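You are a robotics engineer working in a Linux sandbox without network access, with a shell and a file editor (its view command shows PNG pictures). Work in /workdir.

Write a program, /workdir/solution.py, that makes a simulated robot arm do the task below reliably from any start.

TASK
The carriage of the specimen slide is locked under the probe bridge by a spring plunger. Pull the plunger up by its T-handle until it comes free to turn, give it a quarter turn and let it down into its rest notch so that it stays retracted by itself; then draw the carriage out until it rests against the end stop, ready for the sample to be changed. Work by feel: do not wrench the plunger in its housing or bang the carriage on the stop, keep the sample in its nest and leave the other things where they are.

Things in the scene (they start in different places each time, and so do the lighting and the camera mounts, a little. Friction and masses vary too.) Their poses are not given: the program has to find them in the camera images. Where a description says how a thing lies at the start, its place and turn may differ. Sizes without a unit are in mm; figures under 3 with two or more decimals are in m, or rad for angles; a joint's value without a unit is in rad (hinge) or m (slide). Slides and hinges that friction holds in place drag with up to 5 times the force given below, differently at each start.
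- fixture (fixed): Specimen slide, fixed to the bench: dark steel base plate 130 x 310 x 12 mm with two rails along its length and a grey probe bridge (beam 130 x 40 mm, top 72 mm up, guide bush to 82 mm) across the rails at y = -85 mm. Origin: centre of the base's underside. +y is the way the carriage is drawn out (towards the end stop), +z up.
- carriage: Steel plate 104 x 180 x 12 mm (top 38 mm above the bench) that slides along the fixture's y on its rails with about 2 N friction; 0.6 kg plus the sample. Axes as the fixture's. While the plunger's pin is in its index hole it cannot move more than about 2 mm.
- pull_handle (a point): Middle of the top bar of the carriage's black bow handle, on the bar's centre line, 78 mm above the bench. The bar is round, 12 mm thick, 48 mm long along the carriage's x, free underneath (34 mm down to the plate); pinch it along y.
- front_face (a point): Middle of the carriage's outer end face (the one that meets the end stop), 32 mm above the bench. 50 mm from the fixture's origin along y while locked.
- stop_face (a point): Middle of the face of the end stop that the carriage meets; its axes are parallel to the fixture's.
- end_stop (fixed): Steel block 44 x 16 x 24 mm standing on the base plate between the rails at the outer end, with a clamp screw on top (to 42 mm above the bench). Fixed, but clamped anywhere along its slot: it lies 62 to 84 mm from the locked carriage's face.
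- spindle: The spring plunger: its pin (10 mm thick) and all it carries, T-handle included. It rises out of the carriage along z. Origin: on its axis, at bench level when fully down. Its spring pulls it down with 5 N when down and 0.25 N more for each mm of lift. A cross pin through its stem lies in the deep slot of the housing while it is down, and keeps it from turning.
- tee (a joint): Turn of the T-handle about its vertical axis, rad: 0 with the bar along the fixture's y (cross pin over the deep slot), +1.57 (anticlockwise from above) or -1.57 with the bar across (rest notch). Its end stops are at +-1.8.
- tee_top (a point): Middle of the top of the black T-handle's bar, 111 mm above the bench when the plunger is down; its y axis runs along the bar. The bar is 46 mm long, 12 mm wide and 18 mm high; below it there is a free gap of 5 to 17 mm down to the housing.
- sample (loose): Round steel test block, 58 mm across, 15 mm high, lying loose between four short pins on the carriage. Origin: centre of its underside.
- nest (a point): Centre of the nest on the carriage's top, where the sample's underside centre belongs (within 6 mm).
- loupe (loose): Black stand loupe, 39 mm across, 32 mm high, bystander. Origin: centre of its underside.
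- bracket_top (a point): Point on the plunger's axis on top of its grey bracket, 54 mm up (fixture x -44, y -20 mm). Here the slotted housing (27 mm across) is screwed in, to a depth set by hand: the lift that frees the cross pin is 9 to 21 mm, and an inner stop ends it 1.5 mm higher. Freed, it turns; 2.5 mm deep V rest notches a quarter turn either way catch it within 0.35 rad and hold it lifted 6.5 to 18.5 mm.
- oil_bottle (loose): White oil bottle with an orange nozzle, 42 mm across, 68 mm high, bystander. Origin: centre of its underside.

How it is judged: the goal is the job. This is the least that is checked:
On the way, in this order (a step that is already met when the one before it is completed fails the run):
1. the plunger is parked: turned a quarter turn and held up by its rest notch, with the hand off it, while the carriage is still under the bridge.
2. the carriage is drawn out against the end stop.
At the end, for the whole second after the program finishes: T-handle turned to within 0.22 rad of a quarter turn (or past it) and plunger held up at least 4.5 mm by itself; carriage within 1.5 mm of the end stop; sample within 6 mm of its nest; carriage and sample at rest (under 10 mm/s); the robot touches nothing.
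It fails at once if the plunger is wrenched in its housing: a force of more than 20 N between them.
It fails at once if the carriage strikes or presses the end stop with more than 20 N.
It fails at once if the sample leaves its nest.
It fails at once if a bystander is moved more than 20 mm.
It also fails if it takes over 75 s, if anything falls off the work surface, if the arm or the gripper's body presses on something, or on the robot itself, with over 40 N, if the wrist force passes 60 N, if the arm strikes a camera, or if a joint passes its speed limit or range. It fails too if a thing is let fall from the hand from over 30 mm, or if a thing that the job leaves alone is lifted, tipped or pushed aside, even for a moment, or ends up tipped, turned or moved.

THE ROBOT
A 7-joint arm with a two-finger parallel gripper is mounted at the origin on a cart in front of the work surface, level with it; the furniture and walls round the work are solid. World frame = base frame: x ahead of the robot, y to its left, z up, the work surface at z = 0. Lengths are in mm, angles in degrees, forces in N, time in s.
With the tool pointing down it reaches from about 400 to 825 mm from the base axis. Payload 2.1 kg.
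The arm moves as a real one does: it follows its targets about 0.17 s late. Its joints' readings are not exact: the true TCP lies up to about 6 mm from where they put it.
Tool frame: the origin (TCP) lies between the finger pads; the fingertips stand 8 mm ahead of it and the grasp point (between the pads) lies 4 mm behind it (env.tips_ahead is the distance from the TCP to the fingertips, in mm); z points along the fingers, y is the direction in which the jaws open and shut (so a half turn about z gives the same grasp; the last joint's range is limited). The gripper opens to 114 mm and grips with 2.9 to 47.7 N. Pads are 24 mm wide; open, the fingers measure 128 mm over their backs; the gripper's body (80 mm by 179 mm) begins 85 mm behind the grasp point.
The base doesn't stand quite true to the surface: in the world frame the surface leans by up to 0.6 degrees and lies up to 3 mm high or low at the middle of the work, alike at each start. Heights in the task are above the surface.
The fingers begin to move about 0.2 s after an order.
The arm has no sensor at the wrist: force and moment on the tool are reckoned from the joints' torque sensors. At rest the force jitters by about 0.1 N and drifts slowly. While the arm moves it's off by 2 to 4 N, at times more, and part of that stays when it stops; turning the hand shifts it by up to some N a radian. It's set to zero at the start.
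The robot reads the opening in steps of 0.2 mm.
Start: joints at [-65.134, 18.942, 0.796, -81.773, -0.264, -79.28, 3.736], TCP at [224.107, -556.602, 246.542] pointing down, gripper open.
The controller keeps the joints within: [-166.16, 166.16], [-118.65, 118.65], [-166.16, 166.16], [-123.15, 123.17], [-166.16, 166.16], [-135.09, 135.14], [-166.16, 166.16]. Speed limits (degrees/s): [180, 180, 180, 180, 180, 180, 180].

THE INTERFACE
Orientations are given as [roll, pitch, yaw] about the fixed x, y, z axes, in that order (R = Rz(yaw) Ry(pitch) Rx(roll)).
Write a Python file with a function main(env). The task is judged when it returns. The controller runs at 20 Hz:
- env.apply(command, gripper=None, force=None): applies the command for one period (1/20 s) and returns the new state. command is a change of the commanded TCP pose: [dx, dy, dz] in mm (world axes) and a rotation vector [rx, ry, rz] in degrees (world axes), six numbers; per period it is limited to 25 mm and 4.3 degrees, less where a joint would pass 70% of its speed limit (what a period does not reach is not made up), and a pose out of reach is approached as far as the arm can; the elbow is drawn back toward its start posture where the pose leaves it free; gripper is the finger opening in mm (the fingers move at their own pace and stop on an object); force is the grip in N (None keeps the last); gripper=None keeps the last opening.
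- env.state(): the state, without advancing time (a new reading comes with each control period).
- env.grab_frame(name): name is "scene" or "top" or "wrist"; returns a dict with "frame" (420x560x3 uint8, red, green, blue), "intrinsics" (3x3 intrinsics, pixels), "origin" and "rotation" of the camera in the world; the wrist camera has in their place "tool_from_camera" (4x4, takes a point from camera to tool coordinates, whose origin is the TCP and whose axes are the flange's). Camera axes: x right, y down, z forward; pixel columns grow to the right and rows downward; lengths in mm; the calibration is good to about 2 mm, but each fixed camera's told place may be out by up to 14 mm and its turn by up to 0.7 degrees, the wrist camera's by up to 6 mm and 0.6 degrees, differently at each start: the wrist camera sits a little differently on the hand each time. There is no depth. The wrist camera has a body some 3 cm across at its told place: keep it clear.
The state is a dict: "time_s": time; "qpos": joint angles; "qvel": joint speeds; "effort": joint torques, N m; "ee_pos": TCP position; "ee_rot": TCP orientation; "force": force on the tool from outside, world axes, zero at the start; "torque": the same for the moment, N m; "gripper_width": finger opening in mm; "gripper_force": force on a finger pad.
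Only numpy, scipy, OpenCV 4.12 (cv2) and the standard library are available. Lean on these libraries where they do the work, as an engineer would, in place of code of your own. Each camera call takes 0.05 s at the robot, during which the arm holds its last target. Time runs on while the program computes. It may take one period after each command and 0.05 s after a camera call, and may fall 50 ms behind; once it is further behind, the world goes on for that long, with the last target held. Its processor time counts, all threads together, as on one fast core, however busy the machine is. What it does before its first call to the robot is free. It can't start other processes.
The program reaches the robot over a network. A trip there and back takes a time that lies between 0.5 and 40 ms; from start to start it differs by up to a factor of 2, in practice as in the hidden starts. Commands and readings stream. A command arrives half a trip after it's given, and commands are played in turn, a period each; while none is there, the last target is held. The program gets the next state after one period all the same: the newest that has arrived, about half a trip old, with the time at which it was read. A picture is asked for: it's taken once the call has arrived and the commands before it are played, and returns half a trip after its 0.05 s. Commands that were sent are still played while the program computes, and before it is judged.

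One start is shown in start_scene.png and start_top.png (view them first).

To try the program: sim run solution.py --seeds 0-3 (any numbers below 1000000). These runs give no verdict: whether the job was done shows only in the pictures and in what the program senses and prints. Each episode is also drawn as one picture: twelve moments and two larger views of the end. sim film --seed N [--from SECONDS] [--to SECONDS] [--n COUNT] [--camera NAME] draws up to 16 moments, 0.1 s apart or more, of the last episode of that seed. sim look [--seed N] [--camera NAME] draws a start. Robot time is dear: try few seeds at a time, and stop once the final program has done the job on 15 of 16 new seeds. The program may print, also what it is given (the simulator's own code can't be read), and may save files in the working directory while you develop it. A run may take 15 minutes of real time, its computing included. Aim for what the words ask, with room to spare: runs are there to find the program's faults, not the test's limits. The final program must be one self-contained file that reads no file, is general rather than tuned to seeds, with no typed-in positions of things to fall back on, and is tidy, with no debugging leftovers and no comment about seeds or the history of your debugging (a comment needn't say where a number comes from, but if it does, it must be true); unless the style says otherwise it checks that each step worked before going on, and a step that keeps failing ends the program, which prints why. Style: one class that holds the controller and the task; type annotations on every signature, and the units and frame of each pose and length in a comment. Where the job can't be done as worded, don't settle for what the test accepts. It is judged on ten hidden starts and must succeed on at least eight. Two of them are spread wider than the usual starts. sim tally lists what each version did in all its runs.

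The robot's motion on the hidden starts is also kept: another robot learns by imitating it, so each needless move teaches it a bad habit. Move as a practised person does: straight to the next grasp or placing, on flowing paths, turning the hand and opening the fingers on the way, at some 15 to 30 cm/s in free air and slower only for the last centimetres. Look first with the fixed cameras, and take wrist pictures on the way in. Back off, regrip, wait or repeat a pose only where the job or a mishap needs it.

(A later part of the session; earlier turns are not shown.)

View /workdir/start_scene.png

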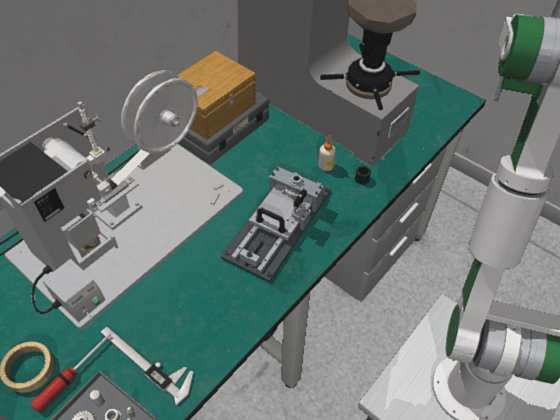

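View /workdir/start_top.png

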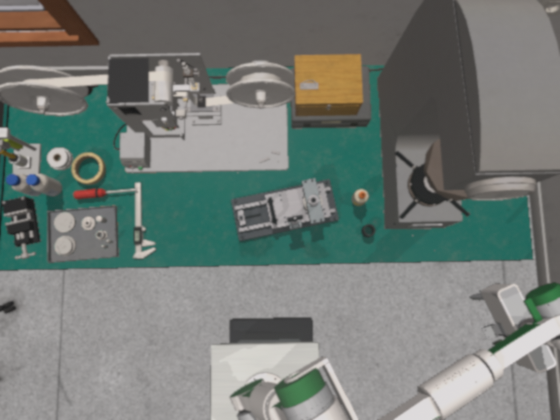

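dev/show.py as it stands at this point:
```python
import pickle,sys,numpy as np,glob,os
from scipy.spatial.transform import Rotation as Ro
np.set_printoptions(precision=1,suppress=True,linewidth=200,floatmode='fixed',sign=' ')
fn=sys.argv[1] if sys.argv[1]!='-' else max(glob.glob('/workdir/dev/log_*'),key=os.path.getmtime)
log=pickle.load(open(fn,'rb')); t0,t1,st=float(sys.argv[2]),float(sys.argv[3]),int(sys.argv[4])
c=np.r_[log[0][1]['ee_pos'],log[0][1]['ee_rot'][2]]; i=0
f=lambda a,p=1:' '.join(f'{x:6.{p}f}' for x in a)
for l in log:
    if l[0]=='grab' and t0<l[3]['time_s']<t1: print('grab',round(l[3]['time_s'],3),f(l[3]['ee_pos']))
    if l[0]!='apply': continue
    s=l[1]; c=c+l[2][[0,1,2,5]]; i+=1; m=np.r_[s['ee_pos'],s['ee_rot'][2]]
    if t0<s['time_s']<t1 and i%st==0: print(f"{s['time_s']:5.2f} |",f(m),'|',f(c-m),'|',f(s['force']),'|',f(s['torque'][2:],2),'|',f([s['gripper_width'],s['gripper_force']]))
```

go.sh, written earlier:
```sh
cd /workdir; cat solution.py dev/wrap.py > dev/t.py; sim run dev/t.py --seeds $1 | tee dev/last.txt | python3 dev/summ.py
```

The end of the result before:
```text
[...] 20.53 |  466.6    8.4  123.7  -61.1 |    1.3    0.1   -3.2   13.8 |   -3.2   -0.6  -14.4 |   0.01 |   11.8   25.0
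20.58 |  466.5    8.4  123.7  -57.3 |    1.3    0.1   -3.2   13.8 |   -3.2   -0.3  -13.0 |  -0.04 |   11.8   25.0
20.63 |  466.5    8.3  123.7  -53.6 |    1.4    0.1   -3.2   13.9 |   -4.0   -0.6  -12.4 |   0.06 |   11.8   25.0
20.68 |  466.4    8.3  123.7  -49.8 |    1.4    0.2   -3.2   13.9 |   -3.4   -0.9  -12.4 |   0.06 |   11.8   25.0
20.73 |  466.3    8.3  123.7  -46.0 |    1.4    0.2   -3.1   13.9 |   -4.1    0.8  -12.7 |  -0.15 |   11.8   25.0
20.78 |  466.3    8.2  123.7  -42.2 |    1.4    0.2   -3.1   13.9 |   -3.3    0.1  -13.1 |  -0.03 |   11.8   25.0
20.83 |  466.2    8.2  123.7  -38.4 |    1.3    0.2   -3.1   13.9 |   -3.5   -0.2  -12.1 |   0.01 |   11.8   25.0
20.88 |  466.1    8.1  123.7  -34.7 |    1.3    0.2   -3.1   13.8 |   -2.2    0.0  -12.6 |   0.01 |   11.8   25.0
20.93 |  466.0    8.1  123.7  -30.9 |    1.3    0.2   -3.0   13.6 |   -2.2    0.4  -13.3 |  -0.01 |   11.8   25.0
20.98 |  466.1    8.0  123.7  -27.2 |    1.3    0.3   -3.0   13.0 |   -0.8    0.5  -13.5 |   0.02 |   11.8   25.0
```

```bash
cd /workdir; cat solution.py; awk 'length>120{print FILENAME": "FNR" "length}' solution.py
```

```text
"""Park the specimen slide's spring plunger, then draw the carriage out to its end stop.

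Lengths are in mm, angles in degrees, forces in N and times in s. The frames are world (the
robot's base), tool (TCP), camera, and fixture (under the base plate, +y towards the end stop).
A pose is a 4x4 transform. A station is [x, y, z, yaw] of the downward tool in the world frame.
"""
from typing import Any, Callable

import cv2
import numpy as np
from numpy.typing import ArrayLike, NDArray
from scipy.optimize import least_squares
from scipy.spatial.transform import Rotation

Array = NDArray[np.floating]

PERIOD = 0.05  # s
ATTEMPTS = 3
START_TARGET = (224.107, -556.602, 246.542)  # mm, world: the controller's TCP target at the start

# The parts of a station: world x and y (mm), world z (mm), yaw (degrees).
LEVEL = np.array([1.0, 1.0, 0.0, 0.0])
UP = np.array([0.0, 0.0, 1.0, 0.0])
TURN = np.array([0.0, 0.0, 0.0, 1.0])

# The slide: mm, fixture frame, with the plunger down and the carriage locked.
BASE_HALF_SIZE = (65.0, 155.0)
TEE_TOP = np.array([-44.0, -20.0, 111.0])
PULL_BAR = np.array([0.0, 37.0, 78.0])
BAR_THICKNESS = 12.0  # both handles
TRAVEL_RANGE = (62.0, 84.0)
SPRING_RATE = 0.25  # N/mm
LIFT_RANGE = (10.5, 22.5)  # mm of lift at the plunger's inner stop
NOTCH_DROP = 4.0  # mm from the inner stop down into the rest notch

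# Round marks: x, y, z, radius (mm, fixture frame), shade (+1 light, -1 dark), weight in the fit.
CARRIAGE_SCREWS = np.array([[x, 5.0, 38.5, 2.5, -1, 0.5] for x in (26.0, 40.0)])
STOP_SCREW = np.array([  # socket and head, as if the stop touched the locked carriage
    [0.0, 58.0, 42.0, 2.9, -1, 1.0],
    [0.0, 58.0, 42.0, 5.8, -1, 1.0],
])
SLIDE_MARKS = np.array([
    [*TEE_TOP, 3.2, 1, 3.0],  # dot on the T-handle
    [0.0, -85.0, 82.0, 8.0, -1, 2.0],  # bore of the guide bush
    *[[x, y, 77.0, 1.7, -1, 1.0] for x in (58.4, -59.3) for y in (-95.0, -75.0)],  # bridge screws
    *[[x, y, 18.0, 1.9, -1, 1.0] for x in (54.8, -56.3) for y in (-142.5, 141.0)],  # base screws
    *CARRIAGE_SCREWS,
])

# Outline of the +y finger, jaws shut: both ends of each edge (mm, tool frame), points to sample.
FINGER_EDGES = (
    ((10.9, 6.7, 5.0), (10.2, 10.8, -80.0), 14),
    ((10.9, 3.0, 8.0), (10.9, 5.5, 8.0), 3),
    ((7.0, 0.0, 7.3), (-9.0, 0.0, 7.3), 6),
    ((-12.6, 0.4, 4.1), (-13.6, 1.0, -45.3), 8),
    ((13.9, 13.0, -88.4), (13.9, 28.0, -88.4), 5),
)

# The grasps: TCP in mm, fixture frame; tool yaw in degrees from the fixture's.
TEE_GRASP, TEE_YAW = TEE_TOP - [0.0, 0.0, 5.0], -90.0
PULL_GRASP, PULL_YAW = PULL_BAR - [0.0, 0.0, 2.0], 0.0
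HOVER = 115.0  # mm above the T-handle's grasp at which the hand comes in
OPENING = 40.0  # mm
GRIP = 25.0  # N
BUMP_FORCE = 12.0  # N
TRANSIT_SPEED = 280.0  # mm/s
TRANSIT_RADIUS = 480.0  # mm from the base axis, at most, halfway to the slide


class SlideOpener:
    """Arm controller, perception and task sequence. A failed check raises RuntimeError."""

    def __init__(self, env: Any) -> None:
        self.env = env
        self.state: dict[str, Any] = env.state()
        self.command = np.append(START_TARGET, self.state["ee_rot"][2])  # station last sent
        self.in_flight = [self.command] * 4  # stations sent in the last periods, oldest first
        self.expected = self.command.copy()  # station that an unhindered arm would be at
        self.plan = np.zeros((0, 4))  # changes of station for the periods to come
        self.opening = OPENING  # mm, as ordered
        self.force_zero = np.zeros(3)  # N, world: the reading with no load on the hand
        self.intrinsics = np.eye(3)  # pixels, wrist camera
        self.tool_from_camera = np.eye(4)  # pose, mm
        self.fixture = np.eye(4)  # pose in the world, mm
        self.slot_height = 0.0  # mm, world z of the TCP holding the plunger down in its slot
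        self.stop_height = 0.0  # mm, world z of the TCP holding it up at its inner stop
        self.drawn = 0.0  # mm along fixture y that the carriage has come out

    # ------------------------------------------------------------------ geometry

    @staticmethod
    def pose(position: ArrayLike, angles: ArrayLike) -> Array:
        """Pose from a position (mm) and roll, pitch and yaw (degrees), in their frame."""
        pose = np.eye(4)
        pose[:3, :3] = Rotation.from_euler("xyz", angles, degrees=True).as_matrix()
        pose[:3, 3] = position
        return pose

    @staticmethod
    def transform(pose: Array, points: Array) -> Array:
        """Points (mm) taken from the pose's own frame into the frame it is given in."""
        return points @ pose[:3, :3].T + pose[:3, 3]

    @staticmethod
    def project(intrinsics: Array, points: Array) -> Array:
        """Pixels of points (mm, camera frame)."""
        return points[..., :2] / points[..., 2:] * np.diag(intrinsics)[:2] + intrinsics[:2, 2]

    @staticmethod
    def sample(image: NDArray, pixels: Array) -> NDArray:
        """The image's values at a 2-D array of pixels."""
        return cv2.remap(image, pixels.astype(np.float32), None, cv2.INTER_LINEAR)

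    @staticmethod
    def grid(*axes: ArrayLike) -> Array:
        """All combinations of the axes' values, one to a row."""
        return np.stack(np.meshgrid(*axes), -1).reshape(-1, len(axes))

    def near_command(self, yaw: float) -> float:
        """The same yaw (degrees, world), within a half turn of the commanded one."""
        return self.command[3] + (yaw - self.command[3] + 180) % 360 - 180

    def station(self) -> Array:
        """The measured station."""
        return np.append(self.state["ee_pos"], self.near_command(self.state["ee_rot"][2]))

    def station_at(self, point: Array, turn: float) -> Array:
        """Station for a point (mm, fixture frame) and a yaw (degrees from the fixture's)."""
        yaw = np.degrees(np.arctan2(self.fixture[1, 0], self.fixture[0, 0]))
        return np.append(self.transform(self.fixture, point), self.near_command(yaw + turn))

    # ------------------------------------------------------------------ motion

    def queue(self, change: Array, seconds: float, delay: float = 0.0, ramp: float = 0.5) -> None:
        """Lay a smooth change of station over the plan; `ramp` is the share spent speeding up."""
        count, first = round(seconds / PERIOD), round(delay / PERIOD)
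        phase = (np.arange(count) + 0.5) / count
        speed = 1 - np.cos(np.pi * np.minimum(np.minimum(phase, 1 - phase) / ramp, 1))
        self.plan = np.pad(self.plan, ((0, max(first + count - len(self.plan), 0)), (0, 0)))
        self.plan[first:first + count] += np.outer(speed / speed.sum(), change)

    def way_to(self, station: Array) -> Array:
        """The change of station from the end of the plan to `station`."""
        return station - self.command - self.plan.sum(0)

    def tick(self, extra: ArrayLike = 0.0) -> None:
        """Play one period of the plan, plus an extra change of station."""
        change = self.plan[:1].sum(0) + extra
        self.plan = self.plan[1:]
        self.state = self.env.apply([*change[:3], 0.0, 0.0, change[3]], self.opening, GRIP)
        self.command = self.command + change
        self.track_lag()

    def track_lag(self) -> None:
        """Advance the model of the arm's lag, a delay and a first-order filter, by a period."""
        self.in_flight = self.in_flight[1:] + [self.command]
        self.expected += 0.53 * (0.8 * self.in_flight[0] + 0.2 * self.in_flight[1] - self.expected)

    def check_bump(self, usual: Array) -> None:
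        """Stop pushing, and fail the step, if the force is far from the `usual` one (N, world)."""
        if np.linalg.norm(self.state["force"] - usual) > BUMP_FORCE:
            self.plan = self.plan[:0]
            self.queue(self.way_to(self.station()) * (1 - TURN), 0.25)
            while len(self.plan):
                self.tick()
            raise RuntimeError("the hand bumped into something")

    def play(self, leave: float = 0.0) -> None:
        """Play the plan, minding bumps, until `leave` seconds of it remain."""
        usual = np.asarray(self.state["force"])
        while len(self.plan) > round(leave / PERIOD):
            self.tick()
            self.check_bump(usual)
            usual = usual + 0.15 * (self.state["force"] - usual)

    def load(self) -> Array:
        """Force on the hand from what it holds (N, world)."""
        return self.state["force"] - self.force_zero

    def give_way(self) -> Array:
        """A period's change of station that yields to a sideways load of over 1 N."""
        sideways = self.load()[:2]
        return np.append(np.clip(0.09 * (sideways - np.clip(sideways, -1, 1)), -0.4, 0.4), [0.0, 0.0])

    def holds_bar(self) -> bool:
        """Whether the jaws are shut on something as thick as a handle's bar."""
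        return self.opening == 0 and abs(self.state["gripper_width"] - BAR_THICKNESS) < 2

    def grasp(self, name: str) -> None:
        """Shut the jaws as the planned move ends, and check that they hold a handle's bar."""
        self.play(leave=0.1)
        self.opening = 0.0
        unloaded = [np.asarray(self.state["force"])]
        for _ in range(30):
            self.tick()
            self.check_bump(unloaded[0])
            if self.state["gripper_force"] > 0.8 * GRIP:
                break
            if self.state["gripper_force"] < 0.5:
                unloaded.append(self.state["force"])
        self.force_zero = np.median(unloaded[-5:], axis=0)
        if not self.holds_bar():
            raise RuntimeError(f"the jaws shut to {self.state['gripper_width']:.1f} mm, not on the {name}")

    def release(self) -> None:
        """Open the jaws and wait until they have let go."""
        self.opening = OPENING
        for _ in range(20):
            self.tick()
            if self.state["gripper_width"] > BAR_THICKNESS + 1:
                return
        raise RuntimeError("the jaws did not open")

    # ------------------------------------------------------------------ perception

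    def find_slide(self) -> None:
        """Place the fixture roughly, by its base plate's outline on the green mat in the top view."""
        shot = self.env.grab_frame("top")
        cell, height, half = 5.0, 20.0, 37  # mm, mm above the bench, cells
        x, y = np.meshgrid(np.arange(250, 950, cell), np.arange(-560, 560, cell))  # mm, world
        camera_from_world = np.linalg.inv(self.pose(shot["origin"], shot["rotation"]))
        points = self.transform(camera_from_world, np.stack([x, y, np.full_like(x, height)], -1))
        bench = self.sample(shot["frame"], self.project(shot["intrinsics"], points)).astype(np.float32)
        red, green = bench[..., 0], bench[..., 1]
        mat = np.clip(((green - red) / (green + red + 10) - 0.1) / 0.2, 0, 1)
        u, v = np.meshgrid(*[np.arange(-half, half + 1) * cell] * 2)

        def fixture_axes(yaw: float) -> tuple[Array, Array]:
            cos, sin = np.cos(np.radians(yaw)), np.sin(np.radians(yaw))
            return u * cos + v * sin, v * cos - u * sin

        def match(yaw: float) -> tuple[float, float, tuple[int, int]]:
            across, along = fixture_axes(yaw)
            outside = np.maximum(abs(across) - BASE_HALF_SIZE[0], abs(along) - BASE_HALF_SIZE[1])
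            rim, surround = (np.clip(3 - abs(outside - middle) / cell, 0, 1) for middle in (-12, 12))
            kernel = surround / surround.sum() - rim / rim.sum()
            _, score, _, place = cv2.minMaxLoc(cv2.filter2D(mat, -1, kernel, borderType=cv2.BORDER_CONSTANT))
            return score, yaw, place

        rough = max(map(match, np.arange(-90, 90, 12.0)))[1]
        score, yaw, (col, row) = max(map(match, rough + np.arange(-6, 7, 2.0)))
        if score < 0.55:
            raise RuntimeError("the slide is not to be seen from above")
        # The bridge's end is lighter than the bare base plate at the stop's end.
        across, along = fixture_axes(yaw)
        shade = cv2.getRectSubPix(np.ascontiguousarray(red), u.shape, (col, row))
        ends = (abs(across) < 45) & (abs(abs(along) - 90) < 30)
        if shade[ends & (along > 0)].mean() > shade[ends & (along < 0)].mean():
            yaw += 180
        self.fixture = self.pose([x[row, col], y[row, col], 0.0], [0.0, 0.0, yaw])

    def calibrate_wrist(self, shot: dict[str, Any], opening: float) -> None:
        """Find the wrist camera's pose on the hand from the outline of the fingers (`opening` in mm)."""
        self.intrinsics, told = shot["intrinsics"], shot["tool_from_camera"]
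        points = np.vstack([np.linspace(a, b, n) for a, b, n in FINGER_EDGES]) + [0, opening / 2, 0]
        nudged = points + 0.01 * np.vstack([np.tile(np.subtract(b, a), (n, 1)) for a, b, n in FINGER_EDGES])
        points, nudged = (self.transform(np.linalg.inv(told), np.vstack([p, p * [1, -1, 1]]))
                          for p in (points, nudged))  # both fingers: mm, told camera frame
        normals = (self.project(self.intrinsics, nudged) - self.project(self.intrinsics, points))[:, ::-1] * [1, -1]
        normals /= np.linalg.norm(normals, axis=1, keepdims=True)
        image = cv2.GaussianBlur(np.log(shot["frame"].astype(np.float32) + 20), (0, 0), 0.8)
        slopes = [cv2.Sobel(image, -1, *order, scale=1 / 8) for order in ((1, 0), (0, 1))]

        def contrast(pixels: Array) -> Array:
            across = sum(self.sample(slope, pixels) * part[:, None] for slope, part in zip(slopes, normals.T))
            return np.linalg.norm(across, axis=-1)

        def outline(mount: Array) -> Array:
            """Pixels of the outline with the camera off its told pose by `mount` (mm, degrees)."""
            camera_from_told = np.linalg.inv(self.pose(mount[:3], mount[3:]))
            return self.project(self.intrinsics, self.transform(camera_from_told, points))

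        def misfit(mount: Array, edges: Array, found: NDArray) -> Array:
            distances = ((outline(mount) - edges) * normals).sum(1)[found]
            return np.append(distances / 0.5, mount / [4, 4, 4, 0.35, 0.35, 0.35])

        shifts = self.grid(np.arange(-9, 10.0), np.arange(-9, 10.0), np.arange(-7, 10.0, 2))  # mm, camera
        scores = np.minimum(contrast(self.project(self.intrinsics, points - shifts[:, None])), 0.15).mean(1)
        mount = np.append(shifts[scores.argmax()], np.zeros(3))
        for reach in (3.0, 2.0):  # pixels
            lines = outline(mount) + np.arange(-reach, reach + 0.1, 0.25)[:, None, None] * normals
            strength = contrast(lines)
            weight = np.maximum(strength - 0.7 * strength.max(0), 1e-9)[..., None]
            edges, found = (lines * weight).sum(0) / weight.sum(0), strength.max(0) > 0.04
            fit = least_squares(misfit, mount, args=(edges, found), loss="soft_l1", x_scale="jac", max_nfev=6)
            mount = fit.x
        if np.sum(abs(fit.fun[:-6]) < 2) < 0.5 * len(points):
            raise RuntimeError("the fingers are not to be made out in the wrist picture")
        self.tool_from_camera = told @ self.pose(mount[:3], mount[3:])
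< truncated lines 290-331 >
...ed = [self.transform(view @ self.pose([0, 0, 0], [0, 0, turn]), points)
                  for turn in np.arange(-swing, swing + 0.5)]
        tried = np.vstack([self.project(self.intrinsics, marks + shifts[:, None]) for marks in turned])
        scores = sum(weight * self.sample(cv2.dilate(spots, np.ones((5, 5))), pixels[None] - corner)
                     for spots, corner, weight, pixels in zip(maps, corners, weights, tried.swapaxes(0, 1)))

        centres, found = np.zeros((len(points), 2)), np.zeros(len(points), bool)
        for i, pixel in enumerate(tried[scores.argmax()].round()):
            near = cv2.getRectSubPix(maps[i], (11, 11), tuple(pixel - corners[i]))
            mass = cv2.moments(np.maximum(near - 0.75 * near.max(), 1e-9))
            centres[i] = pixel - 5 + np.array([mass["m10"], mass["m01"]]) / mass["m00"]
            found[i] = near.max() > 0.35

        def errors(place: Array) -> Array:
            """Pixel errors with the fixture at `place` (mm and degrees, world)."""
            marks = self.transform(camera_from_world @ self.pose(place[:3], place[3:]), points)
            return self.project(self.intrinsics, marks) - centres

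        def misfit(place: Array) -> Array:
            return np.append((errors(place) * weights[:, None])[found] / 0.5, place[2:5] / [6, 0.5, 0.5])

        angles = Rotation.from_matrix(self.fixture[:3, :3]).as_euler("xyz", degrees=True)
        place = np.append(self.fixture[:3, 3], angles)
        for loss in ("soft_l1", "cauchy"):
            place = least_squares(misfit, place, loss=loss, x_scale="jac", max_nfev=12).x
        agree = found & (np.linalg.norm(errors(place), axis=1) < 2)
        if not agree[0] or agree.sum() < 5:
            raise RuntimeError("the T-handle and the slide's screws are not to be made out")
        self.fixture = self.pose(place[:3], place[3:])

    def find_shift(self, picture: Array, view: Array, marks: Array, low: float, high: float) -> float | None:
        """How far (`low` to `high` mm) the marks lie along fixture y; `view` is camera from fixture."""
        cell, border = 0.5, 18  # mm, cells
        along = np.arange(low - border * cell, high + border * cell, cell)
        across = np.arange(-border - 8, border + 9) * cell
        patch = self.grid(across, along, [0.0]).reshape(len(along), len(across), 3)
        agreement = 0.0
        for mark in marks:
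            pixels = self.project(self.intrinsics, self.transform(view, patch + mark[:3]))
            agreement += self.spot_map(self.sample(picture, pixels), mark[3] / cell, mark[4]) / len(marks)
        profile = agreement[border:-border, border:-border].max(1)
        return float(along[border + profile.argmax()]) if profile.max() > 0.35 else None

    def measure_gap(self) -> float | None:
        """The gap (mm, fixture y) between carriage and end stop in a wrist picture, if both show."""
        picture, camera_from_world = self.look()
        view = camera_from_world @ self.fixture
        carriage = self.find_shift(picture, view, CARRIAGE_SCREWS, self.drawn - 8, self.drawn + 8)
        stop = self.find_shift(picture, view, STOP_SCREW, TRAVEL_RANGE[0] - 4, TRAVEL_RANGE[1] + 4)
        return None if carriage is None or stop is None else stop - carriage

    # ------------------------------------------------------------------ the plunger

    def set_off(self) -> None:
        """Start towards the slide, and calibrate the wrist camera as the arm gets going."""
        shot, opening = self.env.grab_frame("wrist"), self.state["gripper_width"]
        way = self.way_to(self.station_at(TEE_GRASP, TEE_YAW) + HOVER * UP)
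        ramp = 0.2
        seconds = max(np.linalg.norm(way[:3]) / TRANSIT_SPEED, abs(way[3]) / 70, 0.5) / (1 - ramp)
        self.queue(way, seconds, ramp=ramp)
        # A way that runs far out bows towards the robot, clear of the tall things on the bench.
        middle = (self.command + way / 2) * LEVEL
        bow = middle * min(TRANSIT_RADIUS / np.linalg.norm(middle) - 1, 0)
        self.queue(bow, seconds / 2)
        self.queue(-bow, seconds / 2, delay=seconds / 2)
        self.tick()
        self.calibrate_wrist(shot, opening)

    def reach_tee(self) -> None:
        """Curve down onto the T-handle, correcting the way by two wrist pictures, and grasp it."""
        self.play(leave=0.45)
        self.queue((20 - HOVER) * UP, 1.1)
        self.queue(-20 * UP, 0.7, delay=0.75)
        self.play(leave=1.0)
        self.fit_slide(reach=40, swing=5)
        self.queue(self.way_to(self.station_at(TEE_GRASP, TEE_YAW)), 0.5)
        self.play(leave=0.4)
        self.fit_slide(reach=6, swing=0)
        self.queue(self.way_to(self.station_at(TEE_GRASP, TEE_YAW)), 0.4)
        self.grasp("T-handle")
        self.slot_height = self.station()[2]

    def meets_inner_stop(self, spring_pull: float) -> bool:
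        """Ease off at once; at the stop, the commands still under way add pull (N) but no lift."""
        height, sent = self.station()[2], self.command[2]  # mm, world
        pulls = []
        for change in (height - 0.5 - sent, 0.0, 0.0):
            self.tick(change * UP)
            pulls.append(-self.load()[2])
        if self.station()[2] - height < 0.35 and max(pulls) > spring_pull + 2.5:
            return True
        self.tick((sent - self.command[2]) * UP)
        return False

    def lift_plunger(self) -> float:
        """Pull up until the inner stop is felt; returns the pull (N) that the spring takes there."""
        lift, drags = 0.0, [0.0]  # mm; N of pull beyond the spring's rise, while the plunger slides
        for _ in range(160):
            ordered = self.command[2] - self.slot_height  # mm of lift
            speed = np.interp(ordered, [LIFT_RANGE[0] - 4, LIFT_RANGE[0] - 1], [16.0, 5.0])  # mm/s
            self.tick(speed * PERIOD * UP + self.give_way())
            before, lift, pull = lift, self.station()[2] - self.slot_height, -self.load()[2]
            if lift - before > 0.12:
                drags.append(pull - SPRING_RATE * lift)
            spring_pull = float(np.median(drags[-9:])) + SPRING_RATE * lift
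            if lift > LIFT_RANGE[0] - 1.5 and pull > spring_pull + 1.4 and self.meets_inner_stop(spring_pull):
                self.stop_height = self.station()[2]
                return spring_pull
            if pull > 20:
                raise RuntimeError(f"the plunger sticks at {lift:.1f} mm of lift")
            if lift > LIFT_RANGE[1] + 4 or (lift > 5 and pull < 1):
                break
        raise RuntimeError("the T-handle slipped in the jaws")

    def turn_plunger(self, spring_pull: float) -> None:
        """Give a quarter turn, holding the plunger lightly at its inner stop (`spring_pull` in N)."""
        self.queue(self.way_to(self.station_at(TEE_GRASP, TEE_YAW + 90)) * TURN, 1.7, ramp=0.3)
        free_torque = self.state["torque"][2]  # N m; its zero drifts as the hand turns
        for _ in range(len(self.plan) + 2):
            # The sideways force cannot be trusted in a turn, so the target follows the plunger instead.
            follow = 0.15 * (self.station() - self.expected) * LEVEL
            slack, sag = spring_pull + 2 + self.load()[2], self.stop_height - self.station()[2]  # N, mm
            height = np.clip(self.command[2] + 0.025 * slack + 0.2 * sag, self.stop_height - 1, self.stop_height + 1)
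            self.tick(follow + (height - self.command[2]) * UP)
            twist = self.state["torque"][2] - free_torque
            if twist < -0.5:
                raise RuntimeError("the plunger does not turn freely")
            free_torque += 0.25 * twist
        self.force_zero[:2] = self.state["force"][:2]

    def lower_plunger(self, seat: float) -> None:
        """Let the plunger down until the housing takes its load, expected at `seat` (mm, world z of the TCP)."""
        pulls = []  # N
        for _ in range(160):
            speed = np.interp(self.command[2] - seat, [0.0, 1.0], [4.5, 12.0])  # mm/s
            self.tick(-speed * PERIOD * UP + self.give_way())
            pulls.append(-self.load()[2])
            relief = np.median(pulls[-6:]) - pulls[-1]
            if pulls[-1] < 0.5 or (self.station()[2] < seat + 0.7 and relief > 1.5):
                # Take back some of the arm's lag, which would go on to press on the housing.
                self.tick(np.clip(0.4 * relief - 0.2, 0.4, 1.5) * UP)
                return
        raise RuntimeError("the plunger does not come to rest")

    def free_plunger(self) -> None:
        """Grasp the T-handle, pull it up and turn it over the rest notch."""
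        self.reach_tee()
        self.turn_plunger(self.lift_plunger())

    def undo_freeing(self) -> None:
        """After a mishap, put the plunger back in its slot and return above it."""
        if self.holds_bar():
            back = self.way_to(self.station_at(TEE_GRASP, TEE_YAW)) * TURN
            self.tick(self.way_to(self.station() - 0.8 * UP) * (1 - TURN))
            self.queue(back, 0.3 + abs(back[3]) / 40)
            while len(self.plan):
                self.tick()
            self.force_zero[:2] = self.state["force"][:2]
            self.lower_plunger(self.slot_height)
        self.release()
        way = self.way_to(self.station_at(TEE_GRASP, TEE_YAW) + HOVER * UP)
        self.queue(way * UP, 1.0)
        self.queue(way * (1 - UP), 0.6 + max(np.linalg.norm(way[:2]) / 150, abs(way[3]) / 40), delay=0.5)

    def park_plunger(self) -> None:
        """Let the turned plunger down into its rest notch, and open the jaws."""
        self.lower_plunger(self.stop_height - NOTCH_DROP)
        rest = self.station()
        held, drop = rest[2] - self.slot_height, self.stop_height - rest[2]  # mm
        turn = rest[3] - self.station_at(TEE_GRASP, TEE_YAW)[3]
        report = f"{held:.1f} mm up, {drop:.1f} mm below its inner stop, turned {turn:.0f} degrees"
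        if held < 5 or abs(drop - NOTCH_DROP) > 1.5 or abs(turn - 90) > 5:
            raise RuntimeError(f"the plunger missed its notch: {report}")
        self.release()
        print(f"plunger parked: {report}")

    def undo_parking(self) -> None:
        """After a mishap, raise the plunger to just under its inner stop again, square over the notch."""
        way = self.way_to(self.station_at(TEE_GRASP, TEE_YAW + 90)) * TURN
        self.queue(way + (self.stop_height - 0.8 - self.command[2]) * UP, 1.2)
        while len(self.plan):
            self.tick(self.give_way())

    # ------------------------------------------------------------------ the carriage

    def reach_pull_bar(self) -> float | None:
        """Arc over to the bow handle and grasp it; returns the gap (mm) to the stop seen on the way."""
        self.queue(26 * UP, 0.45)
        way = self.way_to(self.station_at(PULL_GRASP + [0.0, self.drawn, 0.0], PULL_YAW))
        self.queue(way * (1 - UP), 0.7, delay=0.2)
        self.queue(way * UP, 0.85, delay=0.55)
        self.play(leave=0.45)
        gap = self.measure_gap()
        self.grasp("bow handle")
        return gap

    def pull_to_stop(self, gap: float) -> None:
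        """Draw the carriage out, creeping for the last of the `gap` (mm), until the stop is felt."""
        out = np.append(self.fixture[:3, 1], 0.0)  # fixture +y as a change of station
        start, drawn_before = self.station(), self.drawn
        speed, travels, pulls = 0.0, [], []  # mm/s, mm, N
        for _ in range(200):
            ahead = (self.station() - start + self.command - self.expected) @ out  # once the lag is made up
            creeping = max(3.5 * (gap - 1.5 - ahead), 12)
            wary = max(5 * (TRAVEL_RANGE[0] - drawn_before - ahead), 0) + 35  # wherever the stop could be
            speed = min(speed + 400 * PERIOD, creeping, wary, 100)
            bearing = self.load()[2]  # N; the hand yields to it rather than lean on the rails
            self.tick(speed * PERIOD * out + 0.02 * (bearing - np.clip(bearing, -1.5, 1.5)) * UP)
            travels.append((self.station() - start) @ out)
            pulls.append(-self.load() @ out[:3])
            self.drawn = drawn_before + travels[-1]
            still = int(np.sum(travels[-1] - np.array(travels) < 0.3))  # periods
            rise = pulls[-1] - np.median(pulls[-still - 3:][:4])
            if self.drawn > TRAVEL_RANGE[0] - 3 and still >= 7 and rise > 2.5:
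                return
            if pulls[-1] > 18 or self.drawn > TRAVEL_RANGE[1] + 5:
                break
        raise RuntimeError(f"the end stop was not felt; the carriage has come out {self.drawn:.1f} mm")

    def leave_pull_bar(self) -> None:
        """Take the strain off the arm, open the jaws and rise clear."""
        self.queue(self.way_to(self.station()), 0.15)
        self.play()
        self.release()
        self.queue(60 * UP, 0.7)
        self.play()

    def draw_carriage(self) -> None:
        """Leave the carriage against the end stop, with the hand clear above it."""
        seen = self.reach_pull_bar()
        self.pull_to_stop(TRAVEL_RANGE[0] - self.drawn if seen is None else seen)
        self.leave_pull_bar()
        gap = self.measure_gap()
        if gap is not None and gap > 2.5:
            raise RuntimeError(f"the carriage stands {gap:.1f} mm short of the end stop")
        sight = "not seen" if gap is None else f"seen as {gap:.1f} mm"
        print(f"carriage at the end stop: drawn {self.drawn:.1f} mm, gap {sight}")

    def undo_drawing(self) -> None:
        """After a mishap, note where the carriage comes to rest and get clear of its handle."""
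        if self.holds_bar():
            for _ in range(10):
                self.tick()
            self.drawn = self.transform(np.linalg.inv(self.fixture), self.station()[:3])[1] - PULL_GRASP[1]
        if self.opening == 0:
            self.leave_pull_bar()

    # ------------------------------------------------------------------ the job

    def attempt(self, step: Callable[[], None], recover: Callable[[], None]) -> None:
        """Do a step; after a failed check, recover and try again a few times."""
        for _ in range(ATTEMPTS):
            try:
                return step()
            except RuntimeError as fault:
                reason = f"{step.__name__}: {fault}"
                print(reason)
                self.plan = self.plan[:0]
                recover()
        self.play()
        raise RuntimeError(f"{ATTEMPTS} attempts failed, the last at {reason}")

    def run(self) -> None:
        """Do the whole job, or print why it was given up."""
        try:
            self.attempt(self.find_slide, self.tick)
            self.attempt(self.set_off, self.tick)
            self.attempt(self.free_plunger, self.undo_freeing)
            self.attempt(self.park_plunger, self.undo_parking)
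            self.attempt(self.draw_carriage, self.undo_drawing)
        except RuntimeError as fault:
            print(f"gave up: {fault}")


def main(env: Any) -> None:
    SlideOpener(env).run()
```

```bash
cd /workdir; python3 - <<'E'
s=open('solution.py').read()
def rep(a,b):
    global s
    assert s.count(a)==1,a
    s=s.replace(a,b)
rep("self.opening = OPENING  # mm, as ordered",'self.opening = self.state["gripper_width"]  # mm, as ordered')
rep('''shot, opening = self.env.grab_frame("wrist"), self.state["gripper_width"]''','''shot = self.env.grab_frame("wrist")''')
rep("        self.calibrate_wrist(shot, opening)\n",'        self.calibrate_wrist(shot, self.state["gripper_width"])\n        self.opening = OPENING\n')
rep('"""Pose from a position (mm) and roll, pitch and yaw (degrees), in their frame."""','"""Pose from a position (mm) and roll, pitch and yaw (degrees), all in the parent frame."""')
rep('''"""Points (mm) taken from the pose's own frame into the frame it is given in."""''','''"""Points (mm) taken from the pose's own frame into its parent frame."""''')
open('solution.py','w').write(s)
import pickle,glob,numpy as np
r=[]
for fn in glob.glob('dev/log_*'):
    A=[l for l in pickle.load(open(fn,'rb')) if l[0]=='apply']; F=np.array([l[1]['force'] for l in A]); G=np.array([l[1]['gripper_force'] for l in A])>20
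    for a in np.flatnonzero(G[1:]&~G[:-1])+1: r.append(np.linalg.norm(F[a-9:a+1]-F[a-10],axis=1).max())
print('largest force change while grasping',np.round(sorted(r)[-4:],1))
E
sim run solution.py --seeds 100-107
```

```text
largest force change while grasping [2.9 2.9 3.3 3.6]
seed 100: ran (15.35 s)
  peaks (forces smoothed over 0.04 s; joint_speed as a share of its limit): {'wrist_N': 15.85, 'joint_speed': 0.42}
  printed:
    plunger parked: 10.1 mm up, 4.1 mm below its inner stop, turned 90 degrees
    carriage at the end stop: drawn 74.9 mm, gap seen as 0.1 mm
seed 101: ran (27.6 s)
  peaks (forces smoothed over 0.04 s; joint_speed as a share of its limit): {'wrist_N': 15.14, 'joint_speed': 0.41}
  printed:
    free_plunger: the plunger does not turn freely
    plunger parked: 14.8 mm up, 4.2 mm below its inner stop, turned 90 degrees
    carriage at the end stop: drawn 82.6 mm, gap seen as 0.4 mm
seed 102: ran (16.16 s)
  peaks (forces smoothed over 0.04 s; joint_speed as a share of its limit): {'wrist_N': 14.92, 'joint_speed': 0.41}
  printed:
    plunger parked: 10.7 mm up, 4.2 mm below its inner stop, turned 90 degrees
    carriage at the end stop: drawn 72.4 mm, gap seen as -0.9 mm
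seed 103: ran (15.57 s)
  peaks (forces smoothed over 0.04 s; joint_speed as a share of its limit): {'wrist_N': 14.28, 'joint_speed': 0.42}
  printed:
    plunger parked: 8.2 mm up, 4.1 mm below its inner stop, turned 90 degrees
    carriage at the end stop: drawn 75.7 mm, gap seen as -0.7 mm
seed 104: ran (16.85 s)
  peaks (forces smoothed over 0.04 s; joint_speed as a share of its limit): {'wrist_N': 13.92, 'joint_speed': 0.42}
  printed:
    plunger parked: 13.3 mm up, 4.0 mm below its inner stop, turned 90 degrees
    carriage at the end stop: drawn 78.7 mm, gap seen as -0.7 mm
seed 105: ran (17.31 s)
  peaks (forces smoothed over 0.04 s; joint_speed as a share of its limit): {'wrist_N': 14.45, 'joint_speed': 0.42}
  printed:
    plunger parked: 15.4 mm up, 4.1 mm below its inner stop, turned 90 degrees
    carriage at the end stop: drawn 67.1 mm, gap seen as -0.1 mm
seed 106: ran (14.45 s)
  peaks (forces smoothed over 0.04 s; joint_speed as a share of its limit): {'wrist_N': 16.5, 'joint_speed': 0.42}
  printed:
    plunger parked: 7.4 mm up, 4.2 mm below its inner stop, turned 90 degrees
    carriage at the end stop: drawn 64.7 mm, gap seen as -0.7 mm
seed 107: ran (15.04 s)
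  peaks (forces smoothed over 0.04 s; joint_speed as a share of its limit): {'wrist_N': 15.99, 'joint_speed': 0.42}
  printed:
    plunger parked: 9.2 mm up, 4.1 mm below its inner stop, turned 90 degrees
    carriage at the end stop: drawn 64.6 mm, gap seen as -0.6 mm
seed 100 drawn, picture: /workdir/pics/film_48_100.png
seed 101 drawn, picture: /workdir/pics/film_48_101.png
seed 102 drawn, picture: /workdir/pics/film_48_102.png
seed 103 drawn, picture: /workdir/pics/film_48_103.png
seed 104 drawn, picture: /workdir/pics/film_48_104.png
seed 105 drawn, picture: /workdir/pics/film_48_105.png
seed 106 drawn, picture: /workdir/pics/film_48_106.png
seed 107 drawn, picture: /workdir/pics/film_48_107.png
8 run
```

```bash
cd /workdir; bash dev/go.sh 101 | head -8; python3 dev/show.py - 6.8 10 1 | cut -c1-125
```

```text
seed 101: ran (27.6 s)
  peaks : {'wrist_N': 15.14, 'joint_speed': 0.41}
    free_plunger: the plunger does not turn freely
    plunger parked: 14.8 mm up, 4.2 mm below its inner stop, turned 90 degrees
    carriage at the end stop: drawn 82.6 mm, gap seen as 0.4 mm
    log_3270_14169.pkl
 6.82 |  502.1   54.1  120.6  -87.7 |    2.0   -0.3   -2.0   -0.0 |   -0.0    3.2  -10.8 |   0.20 |   11.8   25.0
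 6.87 |  502.1   54.1  120.9  -87.7 |    2.0   -0.2   -2.0   -0.0 |    0.1    3.2  -10.9 |   0.22 |   11.8   25.0
 6.92 |  502.1   54.1  121.1  -87.7 |    2.0   -0.1   -2.0   -0.0 |   -0.2    2.6  -10.7 |   0.24 |   11.8   25.0
 6.97 |  502.2   54.1  121.3  -87.7 |    2.0   -0.0   -2.0   -0.0 |   -0.3    2.9  -10.9 |   0.21 |   11.8   25.0
 7.02 |  502.2   54.1  121.4  -87.7 |    1.9    0.0   -1.9   -0.0 |   -0.7    3.1  -11.1 |   0.13 |   11.8   25.0
 7.07 |  502.2   54.1  121.6  -87.7 |    1.9    0.1   -1.8   -0.0 |   -0.7    2.8  -10.8 |   0.18 |   11.8   25.0
 7.12 |  502.2   54.2  121.8  -87.7 |    1.8    0.2   -1.7   -0.0 |   -0.9    3.2  -11.2 |   0.15 |   11.8   25.0
 7.17 |  502.3   54.2  121.9  -87.7 |    1.7    0.3   -1.6   -0.0 |   -1.3    2.9  -11.1 |   0.09 |   11.8   25.0
 7.22 |  502.3   54.2  122.2  -87.7 |    1.6    0.4   -1.6   -0.0 |   -1.5    3.1  -11.2 |   0.05 |   11.8   25.0
 7.27 |  502.3   54.2  122.4  -87.7 |    1.5    0.5   -1.6   -0.0 |   -1.7    2.9  -11.4 |   0.01 |   11.8   25.0
 7.32 |  502.3   54.2  122.6  -87.7 |    1.3    0.5   -1.5   -0.0 |   -1.8    2.9  -11.7 |  -0.01 |   11.8   25.0
 7.37 |  502.3   54.2  122.8  -87.7 |    1.2    0.6   -1.5   -0.0 |   -2.2    3.0  -11.7 |  -0.11 |   11.8   25.0
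 7.42 |  502.2   54.3  123.0  -87.7 |    1.0    0.7   -1.4   -0.0 |   -1.9    2.8  -11.8 |  -0.04 |   11.8   25.0
 7.47 |  502.2   54.3  123.0  -87.7 |    0.9    0.7   -1.2   -0.0 |   -1.6    2.9  -13.2 |  -0.02 |   11.8   25.0
 7.52 |  502.1   54.3  123.0  -87.7 |    1.0    0.7   -3.1   -0.0 |   -1.3    2.9  -14.0 |  -0.07 |   11.8   25.0
 7.57 |  502.1   54.3  123.1  -87.7 |    1.0    0.7   -3.2   -0.0 |   -1.2    2.7  -14.7 |  -0.07 |   11.8   25.0
 7.62 |  502.0   54.4  123.1  -87.7 |    1.1    0.7   -3.2   -0.0 |   -1.1    2.4  -15.1 |  -0.11 |   11.8   25.0
 7.67 |  502.1   54.4  123.1  -87.7 |    1.0    0.6   -3.2    0.0 |   -1.1    2.2  -14.1 |  -0.08 |   11.8   25.0
 7.72 |  502.1   54.4  123.0  -87.7 |    1.0    0.5   -3.2    0.2 |   -1.0    2.5  -13.6 |  -0.05 |   11.8   25.0
 7.77 |  502.1   54.4  123.0  -87.7 |    1.0    0.4   -3.2    0.7 |   -1.1    2.4  -12.6 |  -0.05 |   11.8   25.0
 7.82 |  502.1   54.4  123.0  -87.7 |    1.0    0.3   -3.1    1.7 |   -1.0    2.5  -12.3 |  -0.04 |   11.8   25.0
 7.87 |  502.0   54.4  123.0  -87.6 |    1.0    0.2   -3.1    3.2 |   -0.7    2.4  -12.0 |  -0.02 |   11.8   25.0
 7.92 |  502.1   54.3  123.0  -87.0 |    1.0    0.2   -3.0    4.7 |   -1.0    2.5  -11.2 |  -0.05 |   11.8   25.0
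 7.97 |  502.0   54.3  123.0  -86.0 |    1.1    0.1   -3.0    6.4 |   -1.4    2.7  -12.3 |  -0.06 |   11.8   25.0
 8.02 |  502.0   54.3  123.0  -84.6 |    1.1    0.1   -2.9    8.2 |   -1.7    2.2  -11.3 |  -0.09 |   11.8   25.0
 8.07 |  502.0   54.3  122.9  -82.7 |    1.1    0.0   -2.8    9.8 |   -1.4    1.7  -10.6 |   0.04 |   11.8   25.0
 8.12 |  502.1   54.3  122.9  -80.3 |    1.0    0.0   -2.6   11.2 |   -2.6    1.7  -10.4 |  -0.14 |   11.8   25.0
 8.17 |  502.2   54.3  122.8  -77.5 |    1.0   -0.0   -2.4   12.1 |   -2.2    2.2  -10.4 |   0.05 |   11.8   25.0
 8.22 |  502.2   54.3  122.7  -74.3 |    0.9   -0.0   -2.2   12.8 |   -3.1    1.1  -10.6 |   0.01 |   11.8   25.0
 8.27 |  502.3   54.3  122.6  -70.9 |    0.9   -0.0   -2.0   13.2 |   -4.1    2.0  -11.6 |  -0.14 |   11.8   25.0
 8.32 |  502.3   54.3  122.5  -67.4 |    0.9   -0.0   -1.8   13.4 |   -4.7    2.5  -11.7 |  -0.18 |   11.8   25.0
 8.37 |  502.3   54.3  122.6  -63.8 |    0.9    0.0   -1.6   13.5 |   -4.7    1.3  -12.0 |  -0.13 |   11.8   25.0
 8.42 |  502.2   54.2  122.5  -60.1 |    1.0    0.1   -1.5   13.6 |   -4.6    1.1  -11.5 |  -0.06 |   11.8   25.0
 8.47 |  502.2   54.2  122.6  -56.3 |    1.1    0.1   -1.3   13.7 |   -6.7    1.4  -10.5 |  -0.48 |   11.8   25.0
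 8.52 |  502.1   54.2  122.6  -52.6 |    1.2    0.1   -1.3   13.7 |   -6.0    0.9  -10.5 |  -0.27 |   11.8   25.0
 8.57 |  502.1   54.1  122.7  -48.8 |    1.3    0.2   -1.3   13.7 |   -6.0    1.4  -10.7 |  -0.25 |   11.8   25.0
 8.62 |  502.0   54.1  122.8  -45.0 |    1.3    0.2   -1.4   13.7 |   -7.4   -0.3  -11.5 |  -0.69 |   11.8   25.0
 8.67 |  502.0   54.0  122.9  -41.3 |    1.3    0.3   -1.5   13.7 |   -8.1   -0.8  -11.8 |  -0.91 |   11.8   25.0
 8.72 |  501.9   53.9  123.0  -37.5 |    1.2    0.1   -3.5   10.0 |   -7.4   -0.3  -11.7 |  -0.68 |   11.8   25.0
 8.77 |  501.9   53.8  122.9  -34.2 |    1.2    0.2   -3.5    6.6 |   -8.2   -0.4  -10.7 |  -0.78 |   11.8   25.0
 8.82 |  501.8   53.8  122.6  -31.8 |    1.3    0.3   -3.2    4.2 |   -7.3    0.2  -10.5 |  -0.62 |   11.8   25.0
 8.87 |  501.8   53.7  122.4  -30.3 |    1.3    0.3   -2.9    2.5 |   -6.7   -0.9   -9.9 |  -0.63 |   11.8   25.0
 8.92 |  501.8   53.7  122.3  -29.3 |    1.3    0.3   -2.8    1.3 |   -8.0   -0.2   -9.3 |  -0.75 |   11.8   25.0
 8.97 |  501.8   53.7  122.1  -28.8 |    1.3    0.3   -2.6    0.2 |   -6.8   -0.1   -9.3 |  -0.46 |   11.8   25.0
 9.02 |  501.9   53.7  121.9  -28.6 |    1.2    0.3   -2.4   -0.7 |   -7.3   -0.2   -9.2 |  -0.57 |   11.8   25.0
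 9.07 |  501.9   53.6  121.8  -28.6 |    1.2    0.4   -2.3   -1.6 |   -7.3    0.1   -9.3 |  -0.59 |   11.8   25.0
 9.12 |  501.8   53.6  121.8  -28.6 |    1.3    0.4   -2.4   -2.8 |   -7.1    0.2   -9.8 |  -0.53 |   11.8   25.0
 9.17 |  501.8   53.6  121.8  -29.1 |    1.3    0.4   -2.4   -3.9 |   -7.6    0.0   -9.9 |  -0.63 |   11.8   25.0
 9.22 |  501.7   53.6  121.9  -30.0 |    1.4    0.4   -2.4   -4.8 |   -7.9    0.5  -10.7 |  -0.60 |   11.8   25.0
 9.27 |  501.6   53.6  121.9  -31.1 |    1.5    0.4   -2.5   -5.8 |   -7.0   -0.1  -11.5 |  -0.59 |   11.8   25.0
 9.32 |  501.5   53.6  122.0  -32.5 |    1.5    0.4   -2.6   -6.8 |   -7.0    0.2  -12.3 |  -0.69 |   11.8   25.0
 9.37 |  501.4   53.7  122.1  -34.2 |    1.7    0.4   -2.6   -7.8 |   -6.5    1.1  -11.5 |  -0.58 |   11.8   25.0
 9.42 |  501.3   53.7  122.2  -36.1 |    1.8    0.3   -2.7   -8.7 |   -4.8    1.1  -10.0 |  -0.31 |   11.8   25.0
 9.47 |  501.2   53.7  122.2  -38.3 |    1.9    0.3   -2.8   -9.5 |   -4.5    0.4  -11.3 |  -0.44 |   11.8   25.0
 9.52 |  501.2   53.7  122.3  -40.8 |    1.9    0.3   -2.8  -10.2 |   -5.1    0.2  -11.6 |  -0.59 |   11.8   25.0
 9.57 |  501.2   53.8  122.4  -43.4 |    1.8    0.3   -2.9  -10.8 |   -4.8    0.1  -10.5 |  -0.59 |   11.8   25.0
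 9.62 |  501.3   53.8  122.4  -46.3 |    1.8    0.2   -3.0  -11.3 |   -4.3    0.3  -10.8 |  -0.45 |   11.8   25.0
 9.67 |  501.3   53.8  122.5  -49.3 |    1.8    0.2   -3.0  -11.6 |   -3.7    1.8  -10.8 |  -0.25 |   11.8   25.0
 9.72 |  501.4   53.8  122.5  -52.5 |    1.7    0.2   -3.0  -11.7 |   -3.5    1.4  -10.8 |  -0.31 |   11.8   25.0
 9.77 |  501.4   53.9  122.5  -55.7 |    1.7    0.2   -3.1  -11.7 |   -4.7    1.6  -10.8 |  -0.58 |   11.8   25.0
 9.82 |  501.5   53.9  122.5  -58.9 |    1.6    0.1   -3.1  -11.5 |   -3.8    1.8  -10.5 |  -0.37 |   11.8   25.0
 9.87 |  501.5   53.9  122.6  -62.1 |    1.5    0.1   -3.1  -11.2 |   -3.5    1.8  -10.0 |  -0.36 |   11.8   25.0
 9.92 |  501.6   53.9  122.6  -65.3 |    1.5    0.1   -3.1  -10.7 |   -2.3    0.7   -9.9 |  -0.06 |   11.8   25.0
 9.97 |  501.6   53.9  122.6  -68.3 |    1.4    0.1   -3.1  -10.0 |   -2.5    1.2  -10.0 |  -0.11 |   11.8   25.0
Traceback (most recent call last):
  File "/workdir/dev/summ.py", line 16, in <module>
    if m: print('   ',os.path.basename(m.group(0))); summ(m.group(0))
                                                     ~~~~^^^^^^^^^^^^
  File "/workdir/dev/summ.py", line 11, in summ
    print(f'  T: t={t[a]:.1f}-{t[b]:.1f} w={W[a+3]:.1f} slide={sl:.1f} peak={pull[k]:.1f} turnpull={pull[ts+8:te].min():.1f}..{pull[ts+8:te].max():.1f} sag={P[ts,2]-P[ts:te,2].min():.2f} latlift={np.linalg.norm((F-z)[a:ts,:2],axis=1).max():.1f} latlow={np.linalg.norm((F-z2)[te:b,:2],axis=1).max():.1f} push={(F-z2)[te:b,2].max():.1f} jump={np.linalg.norm(P[b:b+5,:2]-P[b-1,:2],axis=1).max():.1f} tw={np.abs(np.diff(M[a:b,2])).max():.2f}')
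                                                                                                    ~~~~~~~~~~~~~~~~~^^
ValueError: zero-size array to reduction operation minimum which has no identity
```

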